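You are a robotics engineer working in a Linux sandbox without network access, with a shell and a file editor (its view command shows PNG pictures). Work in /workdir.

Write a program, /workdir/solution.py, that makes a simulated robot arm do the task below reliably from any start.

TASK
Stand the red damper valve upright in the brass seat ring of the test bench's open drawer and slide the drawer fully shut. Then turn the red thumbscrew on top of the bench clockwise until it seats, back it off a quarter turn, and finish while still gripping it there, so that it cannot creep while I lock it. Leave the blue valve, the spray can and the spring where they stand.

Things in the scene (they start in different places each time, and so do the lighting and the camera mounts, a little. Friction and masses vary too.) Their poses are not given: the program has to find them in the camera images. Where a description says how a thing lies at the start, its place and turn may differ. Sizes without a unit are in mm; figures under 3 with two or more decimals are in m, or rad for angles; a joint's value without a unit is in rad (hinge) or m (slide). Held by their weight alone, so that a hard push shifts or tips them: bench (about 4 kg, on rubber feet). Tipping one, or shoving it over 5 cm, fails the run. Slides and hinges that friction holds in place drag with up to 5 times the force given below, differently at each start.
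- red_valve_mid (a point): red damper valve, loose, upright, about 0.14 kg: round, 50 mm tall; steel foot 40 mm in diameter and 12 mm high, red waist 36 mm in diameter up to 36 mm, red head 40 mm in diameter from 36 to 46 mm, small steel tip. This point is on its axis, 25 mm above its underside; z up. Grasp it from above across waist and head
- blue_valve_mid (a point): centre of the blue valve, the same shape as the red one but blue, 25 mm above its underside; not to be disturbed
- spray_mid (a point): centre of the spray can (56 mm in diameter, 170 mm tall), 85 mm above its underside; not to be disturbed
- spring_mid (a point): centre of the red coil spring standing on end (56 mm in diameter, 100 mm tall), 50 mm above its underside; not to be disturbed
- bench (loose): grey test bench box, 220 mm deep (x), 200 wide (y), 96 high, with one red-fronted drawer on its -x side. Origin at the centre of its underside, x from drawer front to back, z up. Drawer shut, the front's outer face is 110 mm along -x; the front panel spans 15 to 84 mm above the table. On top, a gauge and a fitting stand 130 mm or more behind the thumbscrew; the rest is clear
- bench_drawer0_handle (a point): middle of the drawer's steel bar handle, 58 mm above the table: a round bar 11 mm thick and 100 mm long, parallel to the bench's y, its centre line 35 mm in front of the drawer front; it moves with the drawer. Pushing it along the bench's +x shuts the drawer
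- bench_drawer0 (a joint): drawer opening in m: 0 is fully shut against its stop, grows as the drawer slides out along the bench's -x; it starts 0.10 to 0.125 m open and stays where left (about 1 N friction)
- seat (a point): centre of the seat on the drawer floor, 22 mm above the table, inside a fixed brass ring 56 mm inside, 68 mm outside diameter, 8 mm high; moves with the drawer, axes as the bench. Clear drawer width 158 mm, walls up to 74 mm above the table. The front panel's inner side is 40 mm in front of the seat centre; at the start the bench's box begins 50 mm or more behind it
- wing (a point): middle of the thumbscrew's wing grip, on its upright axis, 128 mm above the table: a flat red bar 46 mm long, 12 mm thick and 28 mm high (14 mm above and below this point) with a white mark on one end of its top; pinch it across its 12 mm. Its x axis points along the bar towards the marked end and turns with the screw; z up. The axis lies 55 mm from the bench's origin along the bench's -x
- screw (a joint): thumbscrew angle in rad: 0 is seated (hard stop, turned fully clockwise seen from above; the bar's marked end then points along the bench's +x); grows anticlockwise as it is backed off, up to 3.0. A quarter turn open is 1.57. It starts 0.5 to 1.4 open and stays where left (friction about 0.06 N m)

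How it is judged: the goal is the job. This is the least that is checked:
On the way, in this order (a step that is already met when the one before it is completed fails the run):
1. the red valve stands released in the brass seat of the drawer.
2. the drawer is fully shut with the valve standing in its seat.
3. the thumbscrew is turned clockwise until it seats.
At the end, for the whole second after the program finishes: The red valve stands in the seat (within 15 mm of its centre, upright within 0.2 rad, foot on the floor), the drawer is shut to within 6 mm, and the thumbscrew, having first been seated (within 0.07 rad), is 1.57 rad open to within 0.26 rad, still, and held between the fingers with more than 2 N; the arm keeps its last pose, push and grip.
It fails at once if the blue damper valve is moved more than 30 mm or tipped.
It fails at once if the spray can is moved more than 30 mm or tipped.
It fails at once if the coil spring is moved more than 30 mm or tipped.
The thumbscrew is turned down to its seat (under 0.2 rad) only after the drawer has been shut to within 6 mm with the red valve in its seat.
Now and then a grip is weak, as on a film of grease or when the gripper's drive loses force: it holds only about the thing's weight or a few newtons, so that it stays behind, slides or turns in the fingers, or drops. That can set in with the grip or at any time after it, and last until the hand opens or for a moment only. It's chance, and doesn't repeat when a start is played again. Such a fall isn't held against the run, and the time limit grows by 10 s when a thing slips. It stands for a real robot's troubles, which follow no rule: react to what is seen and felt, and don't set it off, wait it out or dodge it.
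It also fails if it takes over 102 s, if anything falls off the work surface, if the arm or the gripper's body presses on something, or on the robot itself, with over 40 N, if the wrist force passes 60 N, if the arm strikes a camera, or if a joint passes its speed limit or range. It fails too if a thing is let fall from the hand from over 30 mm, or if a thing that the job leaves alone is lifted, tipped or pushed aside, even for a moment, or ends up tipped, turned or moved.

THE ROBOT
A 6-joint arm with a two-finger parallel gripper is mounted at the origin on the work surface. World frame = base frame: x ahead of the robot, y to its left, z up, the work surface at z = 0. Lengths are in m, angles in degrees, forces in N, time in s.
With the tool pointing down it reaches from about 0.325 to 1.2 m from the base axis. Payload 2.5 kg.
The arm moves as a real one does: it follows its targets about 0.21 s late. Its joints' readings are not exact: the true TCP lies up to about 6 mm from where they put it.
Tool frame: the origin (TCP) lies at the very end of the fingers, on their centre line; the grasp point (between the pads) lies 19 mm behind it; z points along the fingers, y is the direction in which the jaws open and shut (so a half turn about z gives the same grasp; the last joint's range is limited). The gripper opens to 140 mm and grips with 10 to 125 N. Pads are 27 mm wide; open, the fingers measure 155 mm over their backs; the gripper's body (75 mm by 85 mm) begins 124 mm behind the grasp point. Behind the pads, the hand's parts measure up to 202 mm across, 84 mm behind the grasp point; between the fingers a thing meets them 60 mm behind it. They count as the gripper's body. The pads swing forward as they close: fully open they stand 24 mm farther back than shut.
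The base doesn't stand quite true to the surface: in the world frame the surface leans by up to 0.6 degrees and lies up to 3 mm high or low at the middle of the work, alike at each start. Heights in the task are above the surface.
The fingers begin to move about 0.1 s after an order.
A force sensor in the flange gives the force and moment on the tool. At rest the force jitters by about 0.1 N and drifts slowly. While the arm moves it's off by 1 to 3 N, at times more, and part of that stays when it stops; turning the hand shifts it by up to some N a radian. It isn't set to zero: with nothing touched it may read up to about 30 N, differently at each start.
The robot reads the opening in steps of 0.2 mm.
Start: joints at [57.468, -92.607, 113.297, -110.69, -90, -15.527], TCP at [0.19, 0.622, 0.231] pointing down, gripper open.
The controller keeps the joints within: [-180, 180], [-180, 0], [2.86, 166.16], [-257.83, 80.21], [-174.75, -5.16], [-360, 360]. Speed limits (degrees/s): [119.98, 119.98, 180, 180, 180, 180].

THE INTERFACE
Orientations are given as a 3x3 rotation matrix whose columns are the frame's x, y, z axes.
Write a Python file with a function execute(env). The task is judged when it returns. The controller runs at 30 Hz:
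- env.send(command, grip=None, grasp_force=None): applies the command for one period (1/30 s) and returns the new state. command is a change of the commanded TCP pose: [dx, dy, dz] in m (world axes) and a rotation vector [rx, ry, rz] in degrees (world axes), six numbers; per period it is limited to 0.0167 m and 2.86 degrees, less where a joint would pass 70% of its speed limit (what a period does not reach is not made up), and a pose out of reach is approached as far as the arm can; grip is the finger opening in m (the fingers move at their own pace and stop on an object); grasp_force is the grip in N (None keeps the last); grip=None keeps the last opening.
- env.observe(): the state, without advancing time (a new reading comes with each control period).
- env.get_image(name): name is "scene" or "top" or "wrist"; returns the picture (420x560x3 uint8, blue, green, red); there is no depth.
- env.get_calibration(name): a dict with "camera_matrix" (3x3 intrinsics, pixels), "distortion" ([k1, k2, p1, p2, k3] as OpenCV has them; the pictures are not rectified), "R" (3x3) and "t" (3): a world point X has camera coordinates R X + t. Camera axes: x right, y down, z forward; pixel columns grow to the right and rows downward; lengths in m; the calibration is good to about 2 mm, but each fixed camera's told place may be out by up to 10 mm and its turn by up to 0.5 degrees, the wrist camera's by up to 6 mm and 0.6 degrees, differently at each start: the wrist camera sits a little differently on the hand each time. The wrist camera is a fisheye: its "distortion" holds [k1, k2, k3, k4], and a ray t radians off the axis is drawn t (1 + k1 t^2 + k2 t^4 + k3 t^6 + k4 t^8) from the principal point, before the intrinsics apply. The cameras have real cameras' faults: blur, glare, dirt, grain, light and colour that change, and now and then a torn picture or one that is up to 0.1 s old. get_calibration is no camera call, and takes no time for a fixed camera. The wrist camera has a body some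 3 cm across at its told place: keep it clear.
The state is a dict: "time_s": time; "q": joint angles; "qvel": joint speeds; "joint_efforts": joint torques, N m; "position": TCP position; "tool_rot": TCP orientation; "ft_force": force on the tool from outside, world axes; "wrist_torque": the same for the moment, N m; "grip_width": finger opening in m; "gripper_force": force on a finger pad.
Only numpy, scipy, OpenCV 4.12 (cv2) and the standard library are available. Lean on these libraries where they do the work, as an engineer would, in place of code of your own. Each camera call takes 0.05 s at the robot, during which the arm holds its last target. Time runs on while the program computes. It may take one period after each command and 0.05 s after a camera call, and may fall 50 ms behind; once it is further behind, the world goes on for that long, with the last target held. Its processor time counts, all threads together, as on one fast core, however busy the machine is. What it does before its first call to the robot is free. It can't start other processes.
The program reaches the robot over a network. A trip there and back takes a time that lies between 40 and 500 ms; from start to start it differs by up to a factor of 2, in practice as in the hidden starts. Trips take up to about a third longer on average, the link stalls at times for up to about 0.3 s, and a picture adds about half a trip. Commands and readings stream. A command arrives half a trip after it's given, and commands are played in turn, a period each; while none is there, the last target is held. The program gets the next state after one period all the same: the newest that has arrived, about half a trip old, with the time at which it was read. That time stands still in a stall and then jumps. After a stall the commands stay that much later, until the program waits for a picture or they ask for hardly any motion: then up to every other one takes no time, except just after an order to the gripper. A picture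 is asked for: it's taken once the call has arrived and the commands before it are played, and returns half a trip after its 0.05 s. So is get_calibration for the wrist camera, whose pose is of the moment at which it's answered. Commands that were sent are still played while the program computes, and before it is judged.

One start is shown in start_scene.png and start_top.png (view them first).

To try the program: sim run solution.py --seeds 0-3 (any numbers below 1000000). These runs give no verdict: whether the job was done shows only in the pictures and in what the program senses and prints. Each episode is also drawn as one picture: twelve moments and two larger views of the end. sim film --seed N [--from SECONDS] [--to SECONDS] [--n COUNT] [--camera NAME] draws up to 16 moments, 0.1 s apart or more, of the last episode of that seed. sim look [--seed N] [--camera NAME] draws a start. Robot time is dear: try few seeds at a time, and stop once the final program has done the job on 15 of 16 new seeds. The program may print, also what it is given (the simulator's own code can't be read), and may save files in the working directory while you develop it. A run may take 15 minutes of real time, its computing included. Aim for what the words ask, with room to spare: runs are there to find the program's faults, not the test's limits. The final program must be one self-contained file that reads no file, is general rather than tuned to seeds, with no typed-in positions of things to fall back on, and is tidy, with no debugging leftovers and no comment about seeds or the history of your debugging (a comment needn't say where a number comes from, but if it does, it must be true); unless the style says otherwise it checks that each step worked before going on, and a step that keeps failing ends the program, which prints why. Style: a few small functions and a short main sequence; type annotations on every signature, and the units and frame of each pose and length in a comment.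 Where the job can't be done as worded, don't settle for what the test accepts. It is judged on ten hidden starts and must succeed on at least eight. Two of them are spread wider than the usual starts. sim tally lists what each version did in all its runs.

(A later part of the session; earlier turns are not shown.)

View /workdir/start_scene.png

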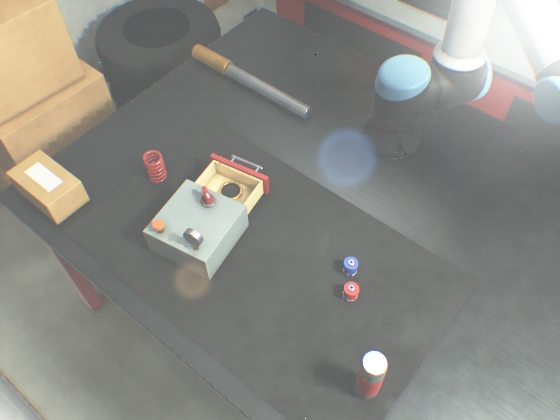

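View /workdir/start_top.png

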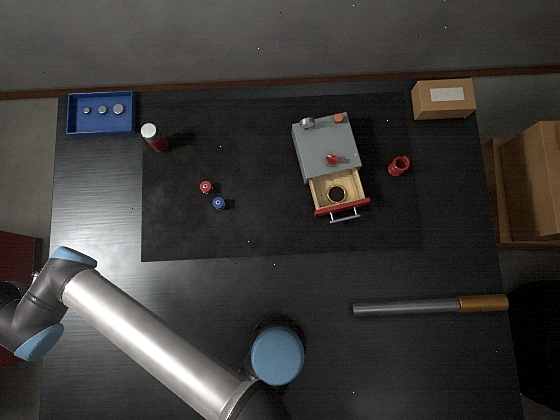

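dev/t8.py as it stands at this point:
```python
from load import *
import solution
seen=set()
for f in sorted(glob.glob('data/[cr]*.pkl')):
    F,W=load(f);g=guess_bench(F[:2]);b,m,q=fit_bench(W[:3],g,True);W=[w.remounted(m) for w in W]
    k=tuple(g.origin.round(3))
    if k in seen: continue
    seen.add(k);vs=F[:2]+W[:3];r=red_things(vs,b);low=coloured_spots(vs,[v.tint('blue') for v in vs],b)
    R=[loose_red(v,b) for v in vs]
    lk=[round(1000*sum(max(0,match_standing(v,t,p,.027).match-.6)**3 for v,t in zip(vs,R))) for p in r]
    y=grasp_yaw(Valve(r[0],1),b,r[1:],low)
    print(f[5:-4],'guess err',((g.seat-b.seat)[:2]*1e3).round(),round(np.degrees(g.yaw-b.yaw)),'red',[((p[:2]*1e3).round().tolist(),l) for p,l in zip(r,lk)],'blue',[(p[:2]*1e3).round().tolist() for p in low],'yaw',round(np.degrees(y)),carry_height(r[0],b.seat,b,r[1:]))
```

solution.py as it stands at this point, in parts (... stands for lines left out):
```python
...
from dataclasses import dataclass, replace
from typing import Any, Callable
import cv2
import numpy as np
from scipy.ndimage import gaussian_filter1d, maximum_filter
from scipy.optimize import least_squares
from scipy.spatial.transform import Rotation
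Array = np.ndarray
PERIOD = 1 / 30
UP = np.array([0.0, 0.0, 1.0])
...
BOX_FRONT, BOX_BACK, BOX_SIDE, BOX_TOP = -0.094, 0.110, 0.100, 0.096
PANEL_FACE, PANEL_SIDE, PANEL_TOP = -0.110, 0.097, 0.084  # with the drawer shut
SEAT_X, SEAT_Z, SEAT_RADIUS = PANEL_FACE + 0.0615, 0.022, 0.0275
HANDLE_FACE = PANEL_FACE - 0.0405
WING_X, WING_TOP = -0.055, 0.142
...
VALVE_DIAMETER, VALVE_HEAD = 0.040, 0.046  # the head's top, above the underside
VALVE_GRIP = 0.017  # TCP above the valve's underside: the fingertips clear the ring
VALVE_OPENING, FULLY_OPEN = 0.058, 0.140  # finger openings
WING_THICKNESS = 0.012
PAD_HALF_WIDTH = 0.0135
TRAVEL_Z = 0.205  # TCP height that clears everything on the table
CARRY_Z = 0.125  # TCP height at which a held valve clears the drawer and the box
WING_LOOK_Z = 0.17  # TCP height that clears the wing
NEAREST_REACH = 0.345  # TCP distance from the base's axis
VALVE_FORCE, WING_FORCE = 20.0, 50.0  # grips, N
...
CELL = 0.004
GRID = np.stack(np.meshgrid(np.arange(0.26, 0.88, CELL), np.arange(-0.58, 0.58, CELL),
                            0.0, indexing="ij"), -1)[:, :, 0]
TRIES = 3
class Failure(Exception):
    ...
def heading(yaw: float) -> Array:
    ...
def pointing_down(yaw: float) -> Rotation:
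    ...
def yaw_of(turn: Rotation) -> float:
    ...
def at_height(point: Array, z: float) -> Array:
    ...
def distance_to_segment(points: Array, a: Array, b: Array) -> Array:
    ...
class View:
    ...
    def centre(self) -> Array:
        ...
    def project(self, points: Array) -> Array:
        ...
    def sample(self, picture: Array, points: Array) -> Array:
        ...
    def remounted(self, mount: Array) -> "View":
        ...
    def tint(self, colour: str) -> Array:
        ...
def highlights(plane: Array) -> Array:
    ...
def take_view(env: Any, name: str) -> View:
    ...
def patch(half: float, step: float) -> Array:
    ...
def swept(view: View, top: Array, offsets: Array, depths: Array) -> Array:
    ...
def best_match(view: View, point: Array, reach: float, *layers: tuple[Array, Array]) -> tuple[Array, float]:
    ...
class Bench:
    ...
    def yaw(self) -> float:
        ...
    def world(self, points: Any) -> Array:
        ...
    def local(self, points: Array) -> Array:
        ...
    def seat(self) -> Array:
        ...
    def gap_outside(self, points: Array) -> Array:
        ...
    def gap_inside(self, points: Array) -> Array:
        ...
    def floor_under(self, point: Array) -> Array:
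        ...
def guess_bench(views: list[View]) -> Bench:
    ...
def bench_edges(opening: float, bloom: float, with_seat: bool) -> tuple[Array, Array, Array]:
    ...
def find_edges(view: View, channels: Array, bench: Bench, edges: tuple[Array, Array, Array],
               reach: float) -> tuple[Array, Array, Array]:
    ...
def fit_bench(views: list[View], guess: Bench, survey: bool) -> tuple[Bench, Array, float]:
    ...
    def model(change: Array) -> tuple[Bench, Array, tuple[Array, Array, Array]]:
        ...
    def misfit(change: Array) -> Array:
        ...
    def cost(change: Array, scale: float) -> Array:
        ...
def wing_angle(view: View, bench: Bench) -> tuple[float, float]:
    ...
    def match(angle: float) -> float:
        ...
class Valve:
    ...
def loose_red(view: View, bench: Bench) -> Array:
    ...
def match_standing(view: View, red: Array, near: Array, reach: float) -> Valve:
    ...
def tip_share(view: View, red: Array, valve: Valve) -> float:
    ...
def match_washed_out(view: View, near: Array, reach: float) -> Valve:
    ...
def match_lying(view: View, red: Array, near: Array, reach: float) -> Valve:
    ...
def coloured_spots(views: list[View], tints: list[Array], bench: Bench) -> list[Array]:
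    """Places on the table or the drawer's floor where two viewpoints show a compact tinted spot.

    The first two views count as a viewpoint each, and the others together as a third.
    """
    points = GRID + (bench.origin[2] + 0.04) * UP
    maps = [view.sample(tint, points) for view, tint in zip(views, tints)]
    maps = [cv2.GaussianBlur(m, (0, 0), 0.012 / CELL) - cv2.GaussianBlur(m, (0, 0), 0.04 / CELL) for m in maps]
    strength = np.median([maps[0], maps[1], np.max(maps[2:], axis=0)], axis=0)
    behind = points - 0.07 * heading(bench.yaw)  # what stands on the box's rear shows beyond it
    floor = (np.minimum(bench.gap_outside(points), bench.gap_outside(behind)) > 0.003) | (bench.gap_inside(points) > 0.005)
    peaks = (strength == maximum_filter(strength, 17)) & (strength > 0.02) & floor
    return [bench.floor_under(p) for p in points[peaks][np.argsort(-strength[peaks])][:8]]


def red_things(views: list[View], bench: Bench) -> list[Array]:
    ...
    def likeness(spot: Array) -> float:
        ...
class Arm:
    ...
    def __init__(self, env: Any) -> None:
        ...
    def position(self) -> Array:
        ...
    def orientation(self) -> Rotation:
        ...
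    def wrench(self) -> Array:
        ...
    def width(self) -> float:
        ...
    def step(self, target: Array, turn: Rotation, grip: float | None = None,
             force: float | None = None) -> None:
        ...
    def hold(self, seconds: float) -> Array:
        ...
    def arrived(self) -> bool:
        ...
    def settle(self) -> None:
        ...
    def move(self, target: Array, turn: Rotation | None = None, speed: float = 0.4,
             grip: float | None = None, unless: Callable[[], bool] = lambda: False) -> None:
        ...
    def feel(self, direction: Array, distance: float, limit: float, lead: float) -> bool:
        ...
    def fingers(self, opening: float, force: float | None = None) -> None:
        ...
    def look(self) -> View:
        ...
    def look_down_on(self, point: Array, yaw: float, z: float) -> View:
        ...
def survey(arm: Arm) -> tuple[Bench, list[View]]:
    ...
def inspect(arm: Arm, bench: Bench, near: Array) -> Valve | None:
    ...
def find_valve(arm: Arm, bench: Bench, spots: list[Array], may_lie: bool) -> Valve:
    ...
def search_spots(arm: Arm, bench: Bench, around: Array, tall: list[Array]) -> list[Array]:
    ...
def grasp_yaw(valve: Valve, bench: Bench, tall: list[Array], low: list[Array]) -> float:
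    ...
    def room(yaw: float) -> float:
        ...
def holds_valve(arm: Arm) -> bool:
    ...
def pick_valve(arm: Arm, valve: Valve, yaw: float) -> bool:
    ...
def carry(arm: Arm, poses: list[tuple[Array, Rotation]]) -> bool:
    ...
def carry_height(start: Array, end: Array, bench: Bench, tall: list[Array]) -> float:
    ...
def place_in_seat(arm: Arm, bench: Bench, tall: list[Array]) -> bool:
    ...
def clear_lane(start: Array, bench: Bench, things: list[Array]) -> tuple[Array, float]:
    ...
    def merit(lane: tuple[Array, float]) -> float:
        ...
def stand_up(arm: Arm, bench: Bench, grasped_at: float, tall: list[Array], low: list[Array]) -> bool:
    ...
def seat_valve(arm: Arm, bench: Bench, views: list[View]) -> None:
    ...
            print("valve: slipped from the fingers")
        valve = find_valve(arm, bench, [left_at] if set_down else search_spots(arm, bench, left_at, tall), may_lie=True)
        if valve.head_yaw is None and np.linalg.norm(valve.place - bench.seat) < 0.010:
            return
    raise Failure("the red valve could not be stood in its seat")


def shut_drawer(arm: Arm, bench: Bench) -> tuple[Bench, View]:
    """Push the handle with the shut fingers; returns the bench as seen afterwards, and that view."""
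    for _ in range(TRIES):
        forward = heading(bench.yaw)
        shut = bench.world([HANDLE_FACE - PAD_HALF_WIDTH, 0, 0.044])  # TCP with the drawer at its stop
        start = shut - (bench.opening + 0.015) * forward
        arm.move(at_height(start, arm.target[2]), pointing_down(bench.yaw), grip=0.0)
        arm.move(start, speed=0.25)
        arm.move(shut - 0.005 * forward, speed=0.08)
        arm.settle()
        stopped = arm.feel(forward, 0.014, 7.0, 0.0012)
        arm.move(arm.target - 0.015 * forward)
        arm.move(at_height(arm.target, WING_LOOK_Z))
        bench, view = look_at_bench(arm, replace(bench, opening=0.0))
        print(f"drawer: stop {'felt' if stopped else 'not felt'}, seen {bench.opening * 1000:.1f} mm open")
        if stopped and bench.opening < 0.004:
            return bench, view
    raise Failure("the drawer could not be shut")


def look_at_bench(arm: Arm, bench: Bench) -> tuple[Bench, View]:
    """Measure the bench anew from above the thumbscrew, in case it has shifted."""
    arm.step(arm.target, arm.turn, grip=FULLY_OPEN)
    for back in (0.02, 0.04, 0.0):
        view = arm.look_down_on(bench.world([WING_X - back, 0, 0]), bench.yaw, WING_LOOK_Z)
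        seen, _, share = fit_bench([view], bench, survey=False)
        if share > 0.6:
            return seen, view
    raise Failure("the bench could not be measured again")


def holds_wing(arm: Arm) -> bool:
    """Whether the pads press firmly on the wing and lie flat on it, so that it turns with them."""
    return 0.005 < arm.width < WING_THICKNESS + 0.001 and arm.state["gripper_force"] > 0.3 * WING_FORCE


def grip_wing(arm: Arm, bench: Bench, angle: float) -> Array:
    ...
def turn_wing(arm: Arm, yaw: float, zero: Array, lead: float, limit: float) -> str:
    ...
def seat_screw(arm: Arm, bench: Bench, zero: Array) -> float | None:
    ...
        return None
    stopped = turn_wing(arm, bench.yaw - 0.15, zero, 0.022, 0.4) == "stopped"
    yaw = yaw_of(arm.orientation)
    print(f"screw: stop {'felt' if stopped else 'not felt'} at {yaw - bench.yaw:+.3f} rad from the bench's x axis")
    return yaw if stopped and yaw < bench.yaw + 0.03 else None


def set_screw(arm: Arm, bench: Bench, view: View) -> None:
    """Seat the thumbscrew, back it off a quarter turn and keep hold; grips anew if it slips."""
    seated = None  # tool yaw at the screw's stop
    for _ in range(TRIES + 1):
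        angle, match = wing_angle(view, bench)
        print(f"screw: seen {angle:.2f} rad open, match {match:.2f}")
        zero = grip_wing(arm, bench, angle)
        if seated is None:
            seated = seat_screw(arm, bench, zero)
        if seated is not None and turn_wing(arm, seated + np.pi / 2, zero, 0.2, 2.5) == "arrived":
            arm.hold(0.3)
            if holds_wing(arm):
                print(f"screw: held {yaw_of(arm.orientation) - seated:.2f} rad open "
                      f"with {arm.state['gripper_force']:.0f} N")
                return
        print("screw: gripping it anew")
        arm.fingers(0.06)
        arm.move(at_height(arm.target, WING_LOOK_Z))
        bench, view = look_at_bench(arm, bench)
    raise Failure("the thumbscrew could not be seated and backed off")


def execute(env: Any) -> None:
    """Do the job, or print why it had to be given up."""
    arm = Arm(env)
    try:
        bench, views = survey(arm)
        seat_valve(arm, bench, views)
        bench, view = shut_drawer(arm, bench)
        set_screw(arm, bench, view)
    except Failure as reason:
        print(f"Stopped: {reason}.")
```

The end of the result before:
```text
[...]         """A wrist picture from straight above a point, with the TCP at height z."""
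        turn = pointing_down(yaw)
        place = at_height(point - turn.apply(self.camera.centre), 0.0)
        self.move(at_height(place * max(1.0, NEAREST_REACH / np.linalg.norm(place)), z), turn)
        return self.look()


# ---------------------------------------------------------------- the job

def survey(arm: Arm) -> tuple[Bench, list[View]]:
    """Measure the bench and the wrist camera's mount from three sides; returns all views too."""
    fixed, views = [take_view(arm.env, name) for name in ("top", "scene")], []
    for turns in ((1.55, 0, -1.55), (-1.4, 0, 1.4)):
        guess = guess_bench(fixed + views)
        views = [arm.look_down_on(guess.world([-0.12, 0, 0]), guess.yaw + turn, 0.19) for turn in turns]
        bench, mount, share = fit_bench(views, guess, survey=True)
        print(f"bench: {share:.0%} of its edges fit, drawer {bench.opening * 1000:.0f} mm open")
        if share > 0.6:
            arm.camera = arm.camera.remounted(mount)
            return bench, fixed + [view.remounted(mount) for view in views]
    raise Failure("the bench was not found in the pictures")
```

```bash
cd /workdir; python3 - <<'E'
s=open('/workdir/solution.py').read()
s=s.replace('''    floor = (np.minimum(bench.gap_outside(points), bench.gap_outside(behind)) > 0.003) | (bench.gap_inside(points) > 0.005)
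    peaks = (strength == maximum_filter(strength, 17)) & (strength > 0.02) & floor
''','''    beside = np.minimum(bench.gap_outside(points), bench.gap_outside(behind)) > 0.003
    peaks = (strength == maximum_filter(strength, 17)) & (strength > 0.02)
    peaks &= beside | (bench.gap_inside(points) > 0.005)
''')
a=s.index("def look_at_bench");b=s.index("def holds_wing");s=s[:a]+s[b:]
s=s.replace("def shut_drawer",'''def look_at_bench(arm: Arm, bench: Bench) -> tuple[Bench, float]:
    """The bench, measured anew in case it has shifted, and the thumbscrew's angle."""
    arm.step(arm.target, arm.turn, grip=FULLY_OPEN)
    for x, y in ((-0.02, 0.0), (-0.04, 0.04), (0.0, -0.04)):
        view = arm.look_down_on(bench.world([WING_X + x, y, 0]), bench.yaw, WING_LOOK_Z)
        seen, _, share = fit_bench([view], bench, survey=False)
        angle, match = wing_angle(view, seen)
        if share > 0.6 and match > 0.7:
            print(f"screw: seen {angle:.2f} rad open, match {match:.2f}")
            return seen, angle
    raise Failure("the bench and its thumbscrew could not be measured again")


def shut_drawer''')
s=s.replace('''def shut_drawer(arm: Arm, bench: Bench) -> tuple[Bench, View]:
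    """Push the handle with the shut fingers; returns the bench as seen afterwards, and that view."""''','''def shut_drawer(arm: Arm, bench: Bench) -> tuple[Bench, float]:
    """Push the handle with the shut fingers; returns the bench and the screw's angle as seen after."""''')
s=s.replace("bench, view = look_at_bench","bench, angle = look_at_bench").replace("            return bench, view\n","            return bench, angle\n")
s=s.replace("def set_screw(arm: Arm, bench: Bench, view: View)","def set_screw(arm: Arm, bench: Bench, angle: float)").replace('''        angle, match = wing_angle(view, bench)
        print(f"screw: seen {angle:.2f} rad open, match {match:.2f}")
        zero''','''        zero''')
s=s.replace("bench, view = shut_drawer","bench, angle = shut_drawer").replace("set_screw(arm, bench, view)","set_screw(arm, bench, angle)")
open('/workdir/solution.py','w').write(s)
E
python3 -c "import solution"; sim run solution.py --seeds 200-207
```

```text
seed 200: ran (55.87 s, 0.82 s of it while the program computed)
  peaks (forces smoothed over 0.04 s; joint_speed as a share of its limit): {'wrist_N': 23.33, 'joint_speed': 0.46}
  printed:
    bench: 88% of its edges fit, drawer 112 mm open
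    valve: stands 400 mm from the seat's centre, match 0.93
    valve: stands 1 mm from the seat's centre, match 0.97
    screw: seen 1.01 rad open, match 0.97
    drawer: stop felt, seen -1.3 mm open
    screw: stop felt at -0.033 rad from the bench's x axis
    screw: held 1.57 rad open with 51 N
seed 201: ran (52.53 s, 0.79 s of it while the program computed)
  peaks (forces smoothed over 0.04 s; joint_speed as a share of its limit): {'wrist_N': 20.48, 'joint_speed': 0.46}
  printed:
    bench: 87% of its edges fit, drawer 116 mm open
    valve: stands 402 mm from the seat's centre, match 0.91
    valve: stands 1 mm from the seat's centre, match 0.97
    screw: seen 0.94 rad open, match 0.97
    drawer: stop felt, seen -0.4 mm open
    screw: stop felt at -0.017 rad from the bench's x axis
    screw: held 1.57 rad open with 52 N
seed 202: ran (49.07 s, 0.81 s of it while the program computed)
  peaks (forces smoothed over 0.04 s; joint_speed as a share of its limit): {'wrist_N': 18.14, 'joint_speed': 0.48}
  printed:
    bench: 88% of its edges fit, drawer 106 mm open
    valve: stands 405 mm from the seat's centre, match 0.92
    valve: stands 2 mm from the seat's centre, match 0.96
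    screw: seen 0.91 rad open, match 0.98
    drawer: stop felt, seen -0.5 mm open
    screw: stop felt at -0.021 rad from the bench's x axis
    screw: held 1.57 rad open with 51 N
seed 203: ran (54.17 s, 0.77 s of it while the program computed)
  peaks (forces smoothed over 0.04 s; joint_speed as a share of its limit): {'wrist_N': 19.32, 'joint_speed': 0.46}
  printed:
    bench: 89% of its edges fit, drawer 107 mm open
    valve: stands 329 mm from the seat's centre, match 0.93
    valve: stands 3 mm from the seat's centre, match 0.93
    screw: seen 1.29 rad open, match 0.98
    drawer: stop felt, seen 0.2 mm open
    screw: stop felt at -0.015 rad from the bench's x axis
    screw: held 1.57 rad open with 52 N
seed 204: ran (51.92 s, 0.78 s of it while the program computed)
  peaks (forces smoothed over 0.04 s; joint_speed as a share of its limit): {'wrist_N': 23.78, 'joint_speed': 0.47}
  printed:
    bench: 89% of its edges fit, drawer 100 mm open
    valve: stands 466 mm from the seat's centre, match 0.89
    valve: stands 1 mm from the seat's centre, match 0.95
    screw: seen 0.73 rad open, match 0.98
    drawer: stop felt, seen 0.2 mm open
    screw: stop felt at -0.018 rad from the bench's x axis
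    screw: held 1.57 rad open with 51 N
seed 205: ran (52.96 s, 0.78 s of it while the program computed)
  peaks (forces smoothed over 0.04 s; joint_speed as a share of its limit): {'wrist_N': 22.77, 'joint_speed': 0.49}
  printed:
    bench: 88% of its edges fit, drawer 110 mm open
    valve: stands 534 mm from the seat's centre, match 0.86
    valve: stands 2 mm from the seat's centre, match 0.93
    screw: seen 0.63 rad open, match 0.98
    drawer: stop felt, seen -0.5 mm open
    screw: stop felt at -0.016 rad from the bench's x axis
    screw: held 1.57 rad open with 52 N
seed 206: ran (54.58 s, 0.77 s of it while the program computed)
  peaks (forces smoothed over 0.04 s; joint_speed as a share of its limit): {'wrist_N': 18.97, 'joint_speed': 0.5}
  printed:
    bench: 86% of its edges fit, drawer 121 mm open
    valve: stands 553 mm from the seat's centre, match 0.95
    valve: stands 2 mm from the seat's centre, match 0.98
    screw: seen 0.59 rad open, match 0.96
    drawer: stop felt, seen -0.1 mm open
    screw: stop felt at -0.027 rad from the bench's x axis
    screw: held 1.57 rad open with 52 N
seed 207: ran (47.54 s, 0.88 s of it while the program computed)
  peaks (forces smoothed over 0.04 s; joint_speed as a share of its limit): {'wrist_N': 21.42, 'joint_speed': 0.49}
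  printed:
    bench: 87% of its edges fit, drawer 120 mm open
    valve: stands 209 mm from the seat's centre, match 0.92
    valve: stands 1 mm from the seat's centre, match 0.93
    screw: seen 0.94 rad open, match 0.97
    drawer: stop felt, seen -0.3 mm open
    screw: stop felt at -0.016 rad from the bench's x axis
    screw: held 1.57 rad open with 52 N
seed 200 drawn, picture: /workdir/pics/film_32_200.png
seed 201 drawn, picture: /workdir/pics/film_32_201.png
seed 202 drawn, picture: /workdir/pics/film_32_202.png
seed 203 drawn, picture: /workdir/pics/film_32_203.png
seed 204 drawn, picture: /workdir/pics/film_32_204.png
seed 205 drawn, picture: /workdir/pics/film_32_205.png
seed 206 drawn, picture: /workdir/pics/film_32_206.png
seed 207 drawn, picture: /workdir/pics/film_32_207.png
8 run
```

```bash
cd /workdir; sim run solution.py --seeds 208-215; cat > dev/ends.py <<'E'
import cv2,numpy as np,glob,sys
fs=[sorted(glob.glob(f'pics/film_*_{s}.png'))[-1] for s in range(int(sys.argv[1]),int(sys.argv[1])+8)]
T=[]
for f in fs:
    i=cv2.imread(f);T.append(np.hstack([cv2.resize(i[0:225,0:300],(400,300)),cv2.resize(i[450:675,900:1200],(400,300)),cv2.resize(i[830:980,200:400],(400,300))]))
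cv2.imwrite(sys.argv[2],cv2.resize(np.hstack([np.vstack(T[:4]),np.vstack(T[4:])]),None,fx=.82,fy=.82,interpolation=cv2.INTER_AREA))
E
python3 dev/ends.py 200 m.png; python3 dev/ends.py 208 m2.png
```

View /workdir/m.png

View /workdir/m2.png

```text
seed 208: ran (53.63 s, 0.73 s of it while the program computed)
  peaks (forces smoothed over 0.04 s; joint_speed as a share of its limit): {'wrist_N': 21.53, 'joint_speed': 0.49}
  printed:
    bench: 86% of its edges fit, drawer 123 mm open
    valve: stands 441 mm from the seat's centre, match 0.93
    valve: stands 1 mm from the seat's centre, match 0.95
    screw: seen 1.19 rad open, match 0.98
    drawer: stop felt, seen -0.3 mm open
    screw: stop felt at -0.020 rad from the bench's x axis
    screw: held 1.57 rad open with 52 N
seed 209: ran (53.3 s, 0.77 s of it while the program computed)
  peaks (forces smoothed over 0.04 s; joint_speed as a share of its limit): {'wrist_N': 21.98, 'joint_speed': 0.45}
  printed:
    bench: 89% of its edges fit, drawer 101 mm open
    valve: stands 413 mm from the seat's centre, match 0.96
    valve: stands 1 mm from the seat's centre, match 0.91
    screw: seen 1.19 rad open, match 0.91
    drawer: stop felt, seen -2.0 mm open
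    screw: stop felt at -0.025 rad from the bench's x axis
    screw: held 1.57 rad open with 51 N
seed 210: ran (59.12 s, 0.92 s of it while the program computed)
  peaks (forces smoothed over 0.04 s; joint_speed as a share of its limit): {'wrist_N': 21.7, 'joint_speed': 0.48}
  printed:
    bench: 89% of its edges fit, drawer 99 mm open
    valve: stands 425 mm from the seat's centre, match 0.91
    valve: slipped from the fingers
    valve: stands 430 mm from the seat's centre, match 0.92
    valve: stands 1 mm from the seat's centre, match 0.96
    screw: seen 1.01 rad open, match 0.97
    drawer: stop felt, seen -0.8 mm open
    screw: stop felt at -0.030 rad from the bench's x axis
    screw: held 1.57 rad open with 52 N
seed 211: ran (51.58 s, 0.82 s of it while the program computed)
  peaks (forces smoothed over 0.04 s; joint_speed as a share of its limit): {'wrist_N': 22.57, 'joint_speed': 0.47}
  printed:
    bench: 88% of its edges fit, drawer 107 mm open
    valve: stands 412 mm from the seat's centre, match 0.92
    valve: stands 2 mm from the seat's centre, match 0.95
    screw: seen 1.40 rad open, match 0.98
    drawer: stop felt, seen -0.3 mm open
    screw: stop felt at -0.009 rad from the bench's x axis
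    screw: held 1.57 rad open with 52 N
seed 212: ran (53.05 s, 0.78 s of it while the program computed)
  peaks (forces smoothed over 0.04 s; joint_speed as a share of its limit): {'wrist_N': 20.59, 'joint_speed': 0.49}
  printed:
    bench: 88% of its edges fit, drawer 103 mm open
    valve: stands 342 mm from the seat's centre, match 0.95
    valve: stands 2 mm from the seat's centre, match 0.96
    screw: seen 0.66 rad open, match 0.95
    drawer: stop felt, seen -2.8 mm open
    screw: stop felt at -0.027 rad from the bench's x axis
    screw: held 1.57 rad open with 50 N
seed 213: ran (50.36 s, 0.77 s of it while the program computed)
  peaks (forces smoothed over 0.04 s; joint_speed as a share of its limit): {'wrist_N': 20.77, 'joint_speed': 0.46}
  printed:
    bench: 88% of its edges fit, drawer 108 mm open
    valve: stands 256 mm from the seat's centre, match 0.79
    valve: stands 1 mm from the seat's centre, match 0.92
    screw: seen 1.26 rad open, match 0.97
    drawer: stop felt, seen -1.1 mm open
    screw: stop felt at -0.017 rad from the bench's x axis
    screw: held 1.57 rad open with 51 N
seed 214: ran (50.92 s, 0.75 s of it while the program computed)
  peaks (forces smoothed over 0.04 s; joint_speed as a share of its limit): {'wrist_N': 19.29, 'joint_speed': 0.47}
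  printed:
    bench: 88% of its edges fit, drawer 110 mm open
    valve: stands 408 mm from the seat's centre, match 0.89
    valve: stands 2 mm from the seat's centre, match 0.91
    screw: seen 1.26 rad open, match 0.98
    drawer: stop felt, seen -0.2 mm open
    screw: stop felt at -0.014 rad from the bench's x axis
    screw: held 1.57 rad open with 52 N
seed 215: ran (53.16 s, 0.71 s of it while the program computed)
  peaks (forces smoothed over 0.04 s; joint_speed as a share of its limit): {'wrist_N': 19.13, 'joint_speed': 0.49}
  printed:
    bench: 87% of its edges fit, drawer 111 mm open
    valve: stands 605 mm from the seat's centre, match 0.95
    valve: stands 1 mm from the seat's centre, match 0.97
    screw: seen 0.56 rad open, match 0.97
    drawer: stop felt, seen -2.1 mm open
    screw: stop felt at -0.028 rad from the bench's x axis
    screw: held 1.57 rad open with 51 N
seed 208 drawn, picture: /workdir/pics/film_40_208.png
seed 209 drawn, picture: /workdir/pics/film_40_209.png
seed 210 drawn, picture: /workdir/pics/film_40_210.png
seed 211 drawn, picture: /workdir/pics/film_40_211.png
seed 212 drawn, picture: /workdir/pics/film_40_212.png
seed 213 drawn, picture: /workdir/pics/film_40_213.png
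seed 214 drawn, picture: /workdir/pics/film_40_214.png
seed 215 drawn, picture: /workdir/pics/film_40_215.png
8 run
```

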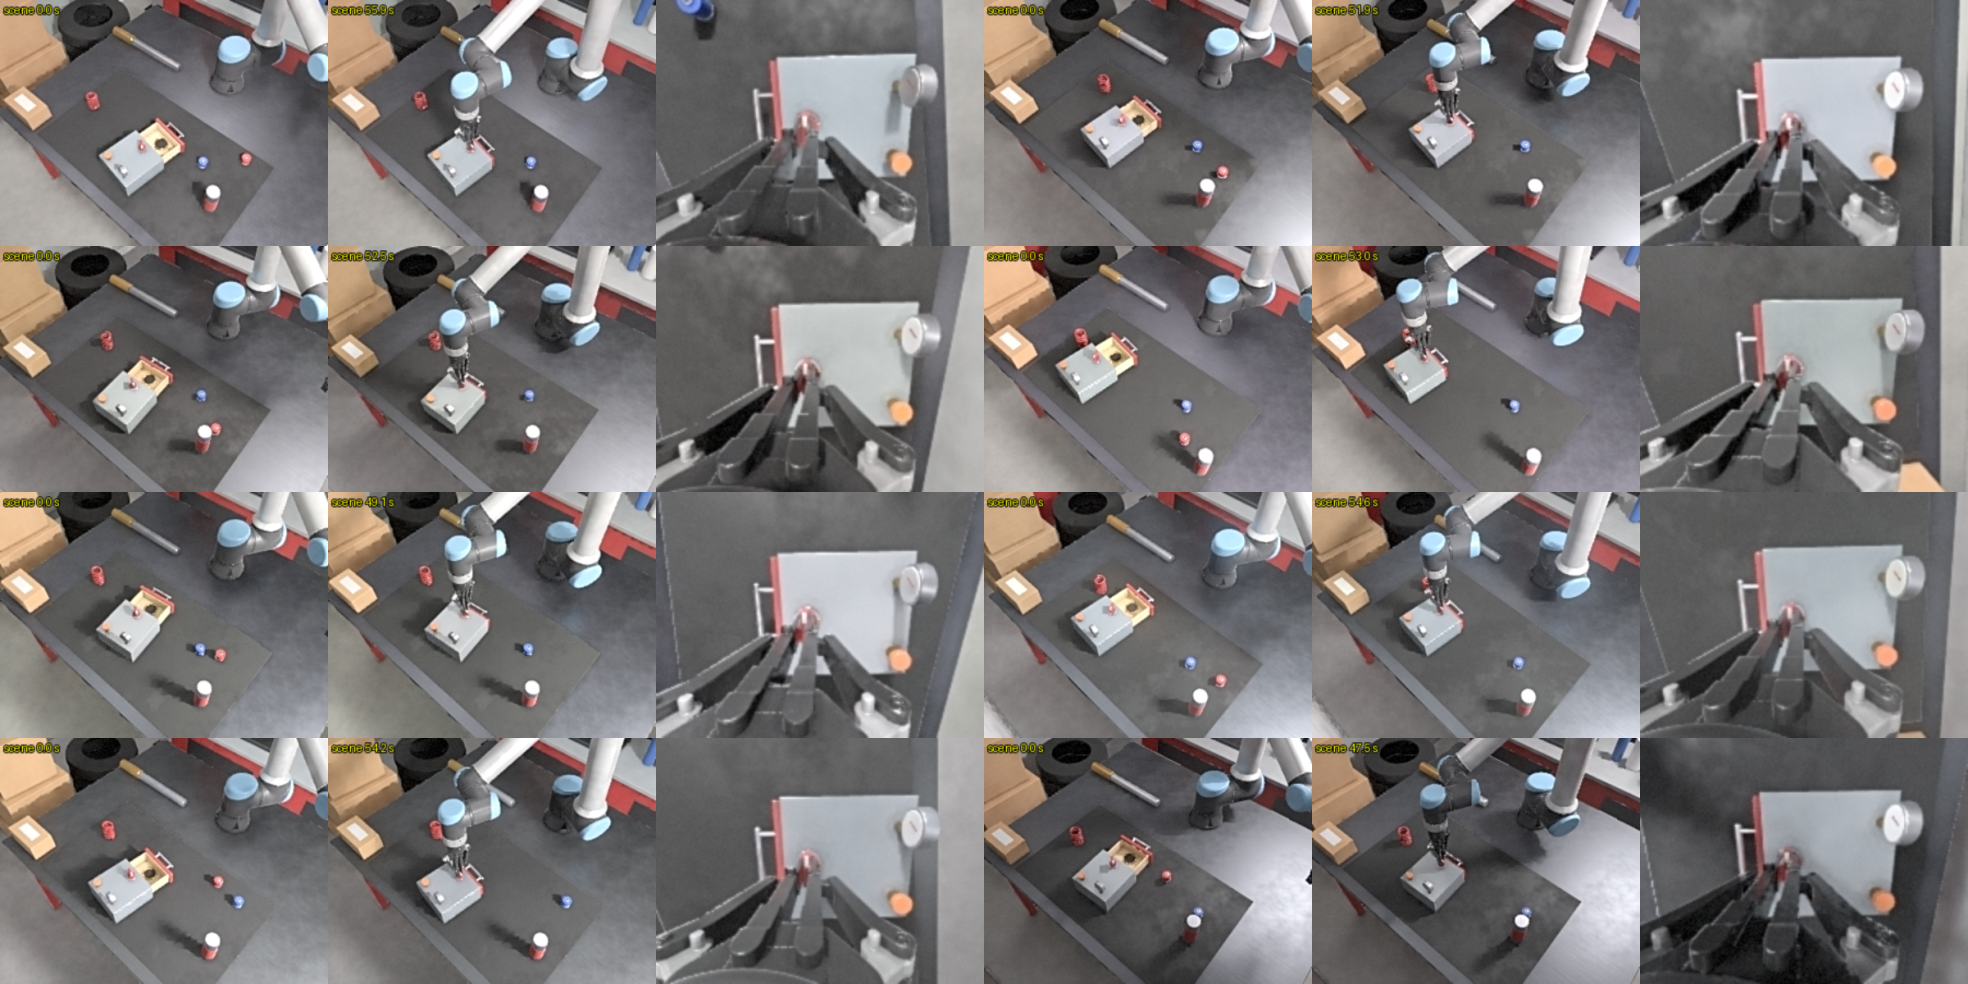

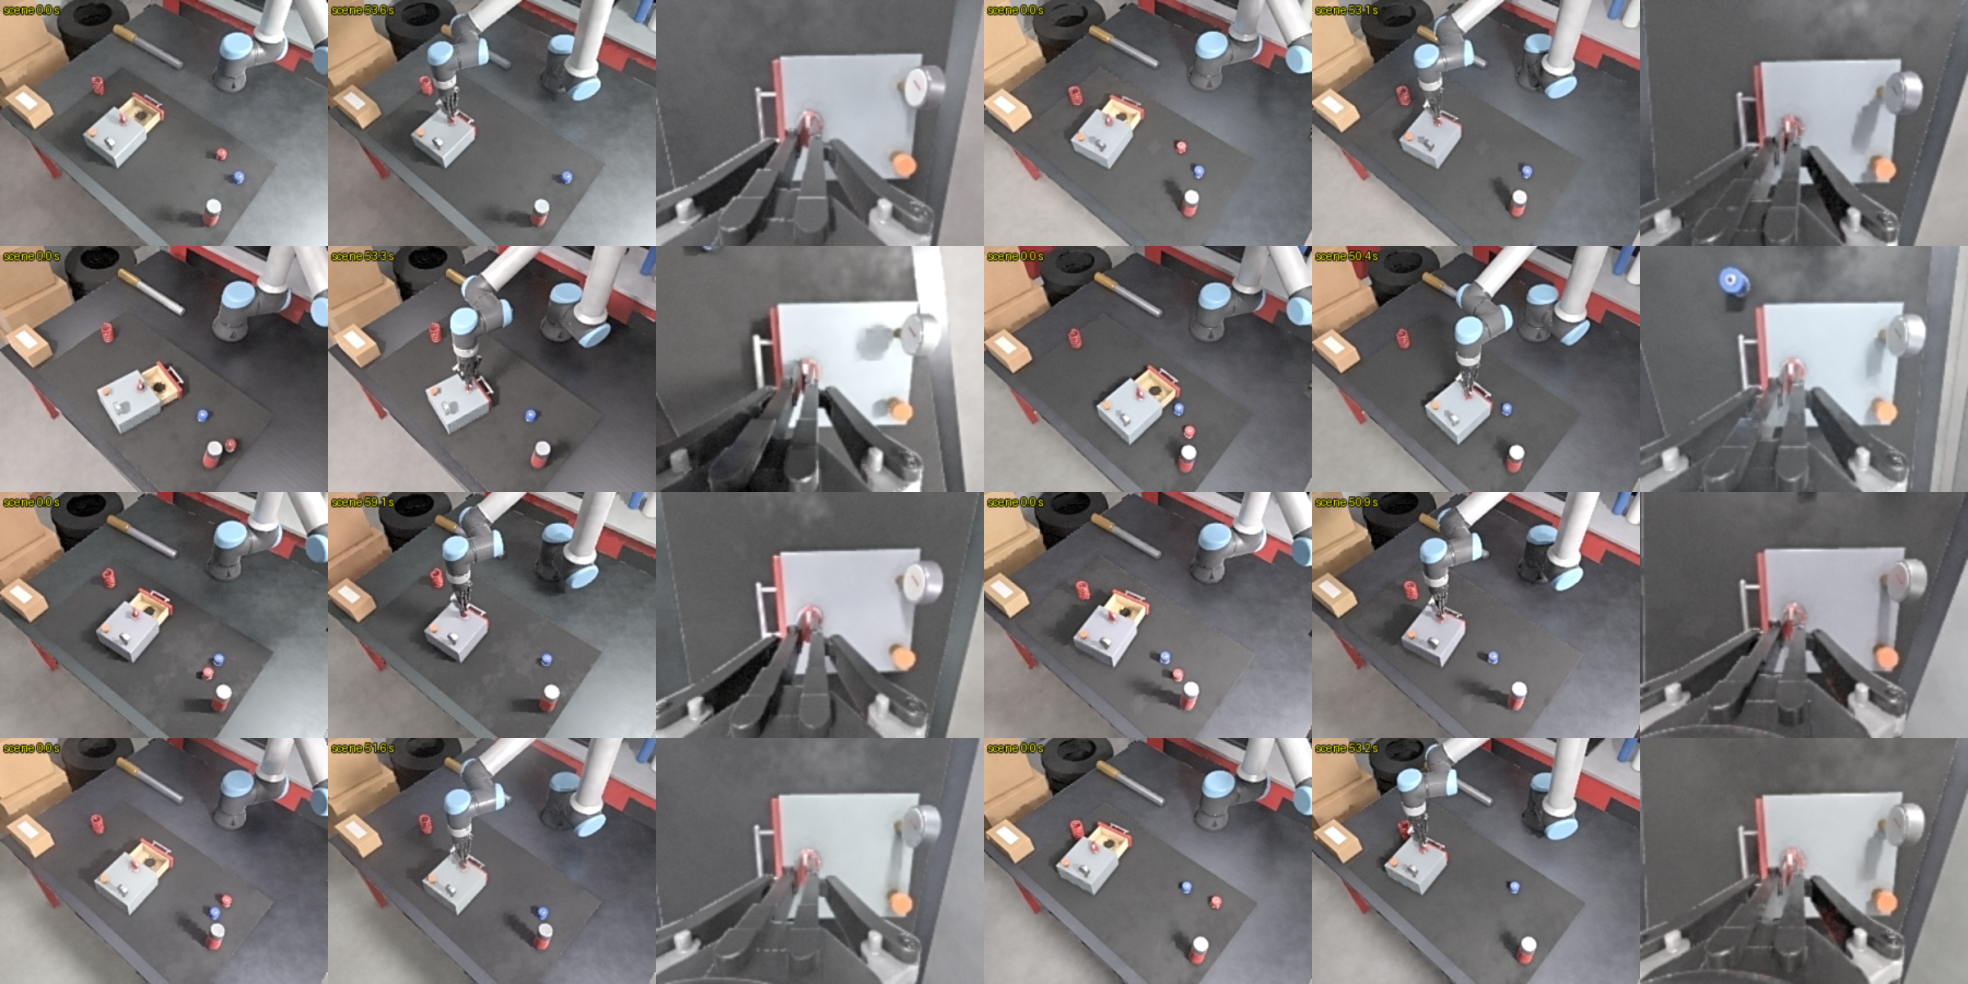

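```bash
cd /workdir; sim film --seed 210 --from 14.5 --to 20 --n 12; sim tally; grep -n -i -E "seed|debug|pickle|open\(" solution.py; wc -l solution.py; cp $(ls -t pics/part_*210.png | head -1) m.png
```

View /workdir/m.png

```text
picture: /workdir/pics/part_2_210.png
version 1, dev/probe.py: 1 runs, on seeds 0; peak wrist force 1 N, highest fall 0 mm, largest shift of a thing to be left alone 0 mm
version 2, dev/collect.py: 3 runs, on seeds 4-6; peak wrist force 2 N, highest fall 0 mm, largest shift of a thing to be left alone 0 mm
version 3, dev/rec.py: 2 runs, on seeds 0-1; peak wrist force 30 N, highest fall 0 mm, largest shift of a thing to be left alone 0 mm
version 4, dev/rec.py: 6 runs, on seeds 0,2-3,5-7; peak wrist force 34 N, highest fall 0 mm, largest shift of a thing to be left alone 0 mm
version 5, dev/rec.py: 3 runs, on seeds 0,2,6; peak wrist force 18 N, highest fall 89 mm, largest shift of a thing to be left alone 0 mm
version 6, dev/rec.py: 3 runs, on seeds 0,3,6; peak wrist force 44 N, highest fall 75 mm, largest shift of a thing to be left alone 0 mm
version 7, dev/rec.py: 6 runs, on seeds 100-105; peak wrist force 24 N, highest fall 0 mm, largest shift of a thing to be left alone 0 mm
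version 8, solution.py as it stands: 16 runs, on seeds 200-215; peak wrist force 24 N, highest fall 0 mm, largest shift of a thing to be left alone 0 mm
790 solution.py
```

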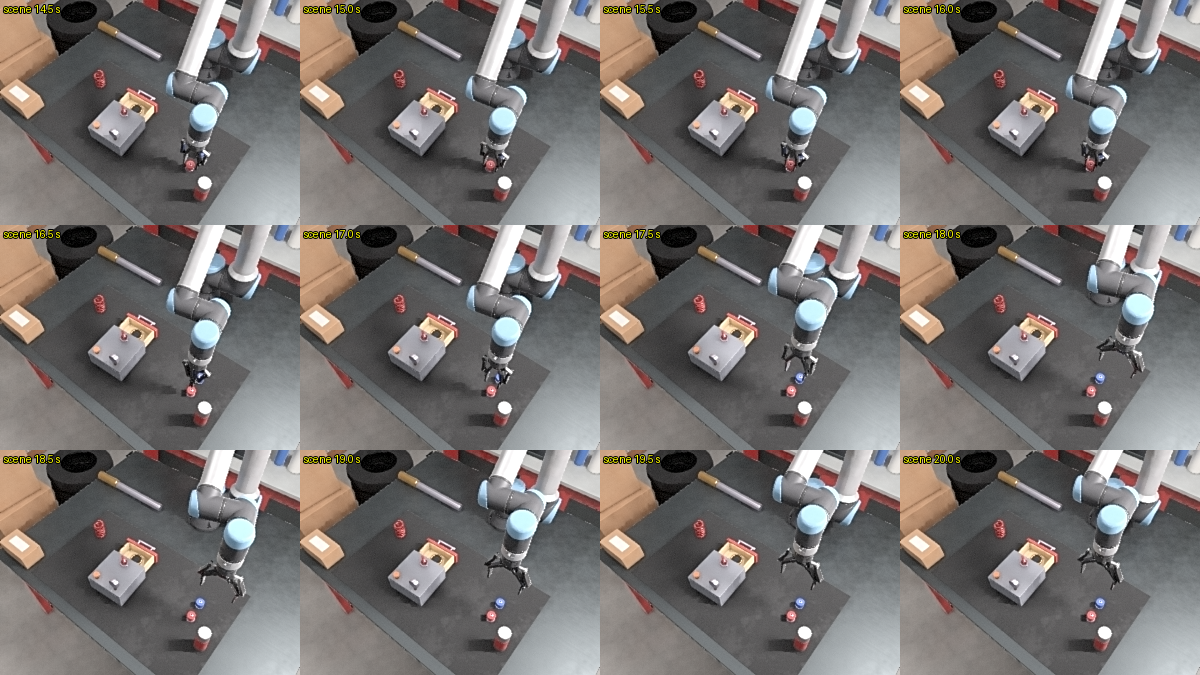

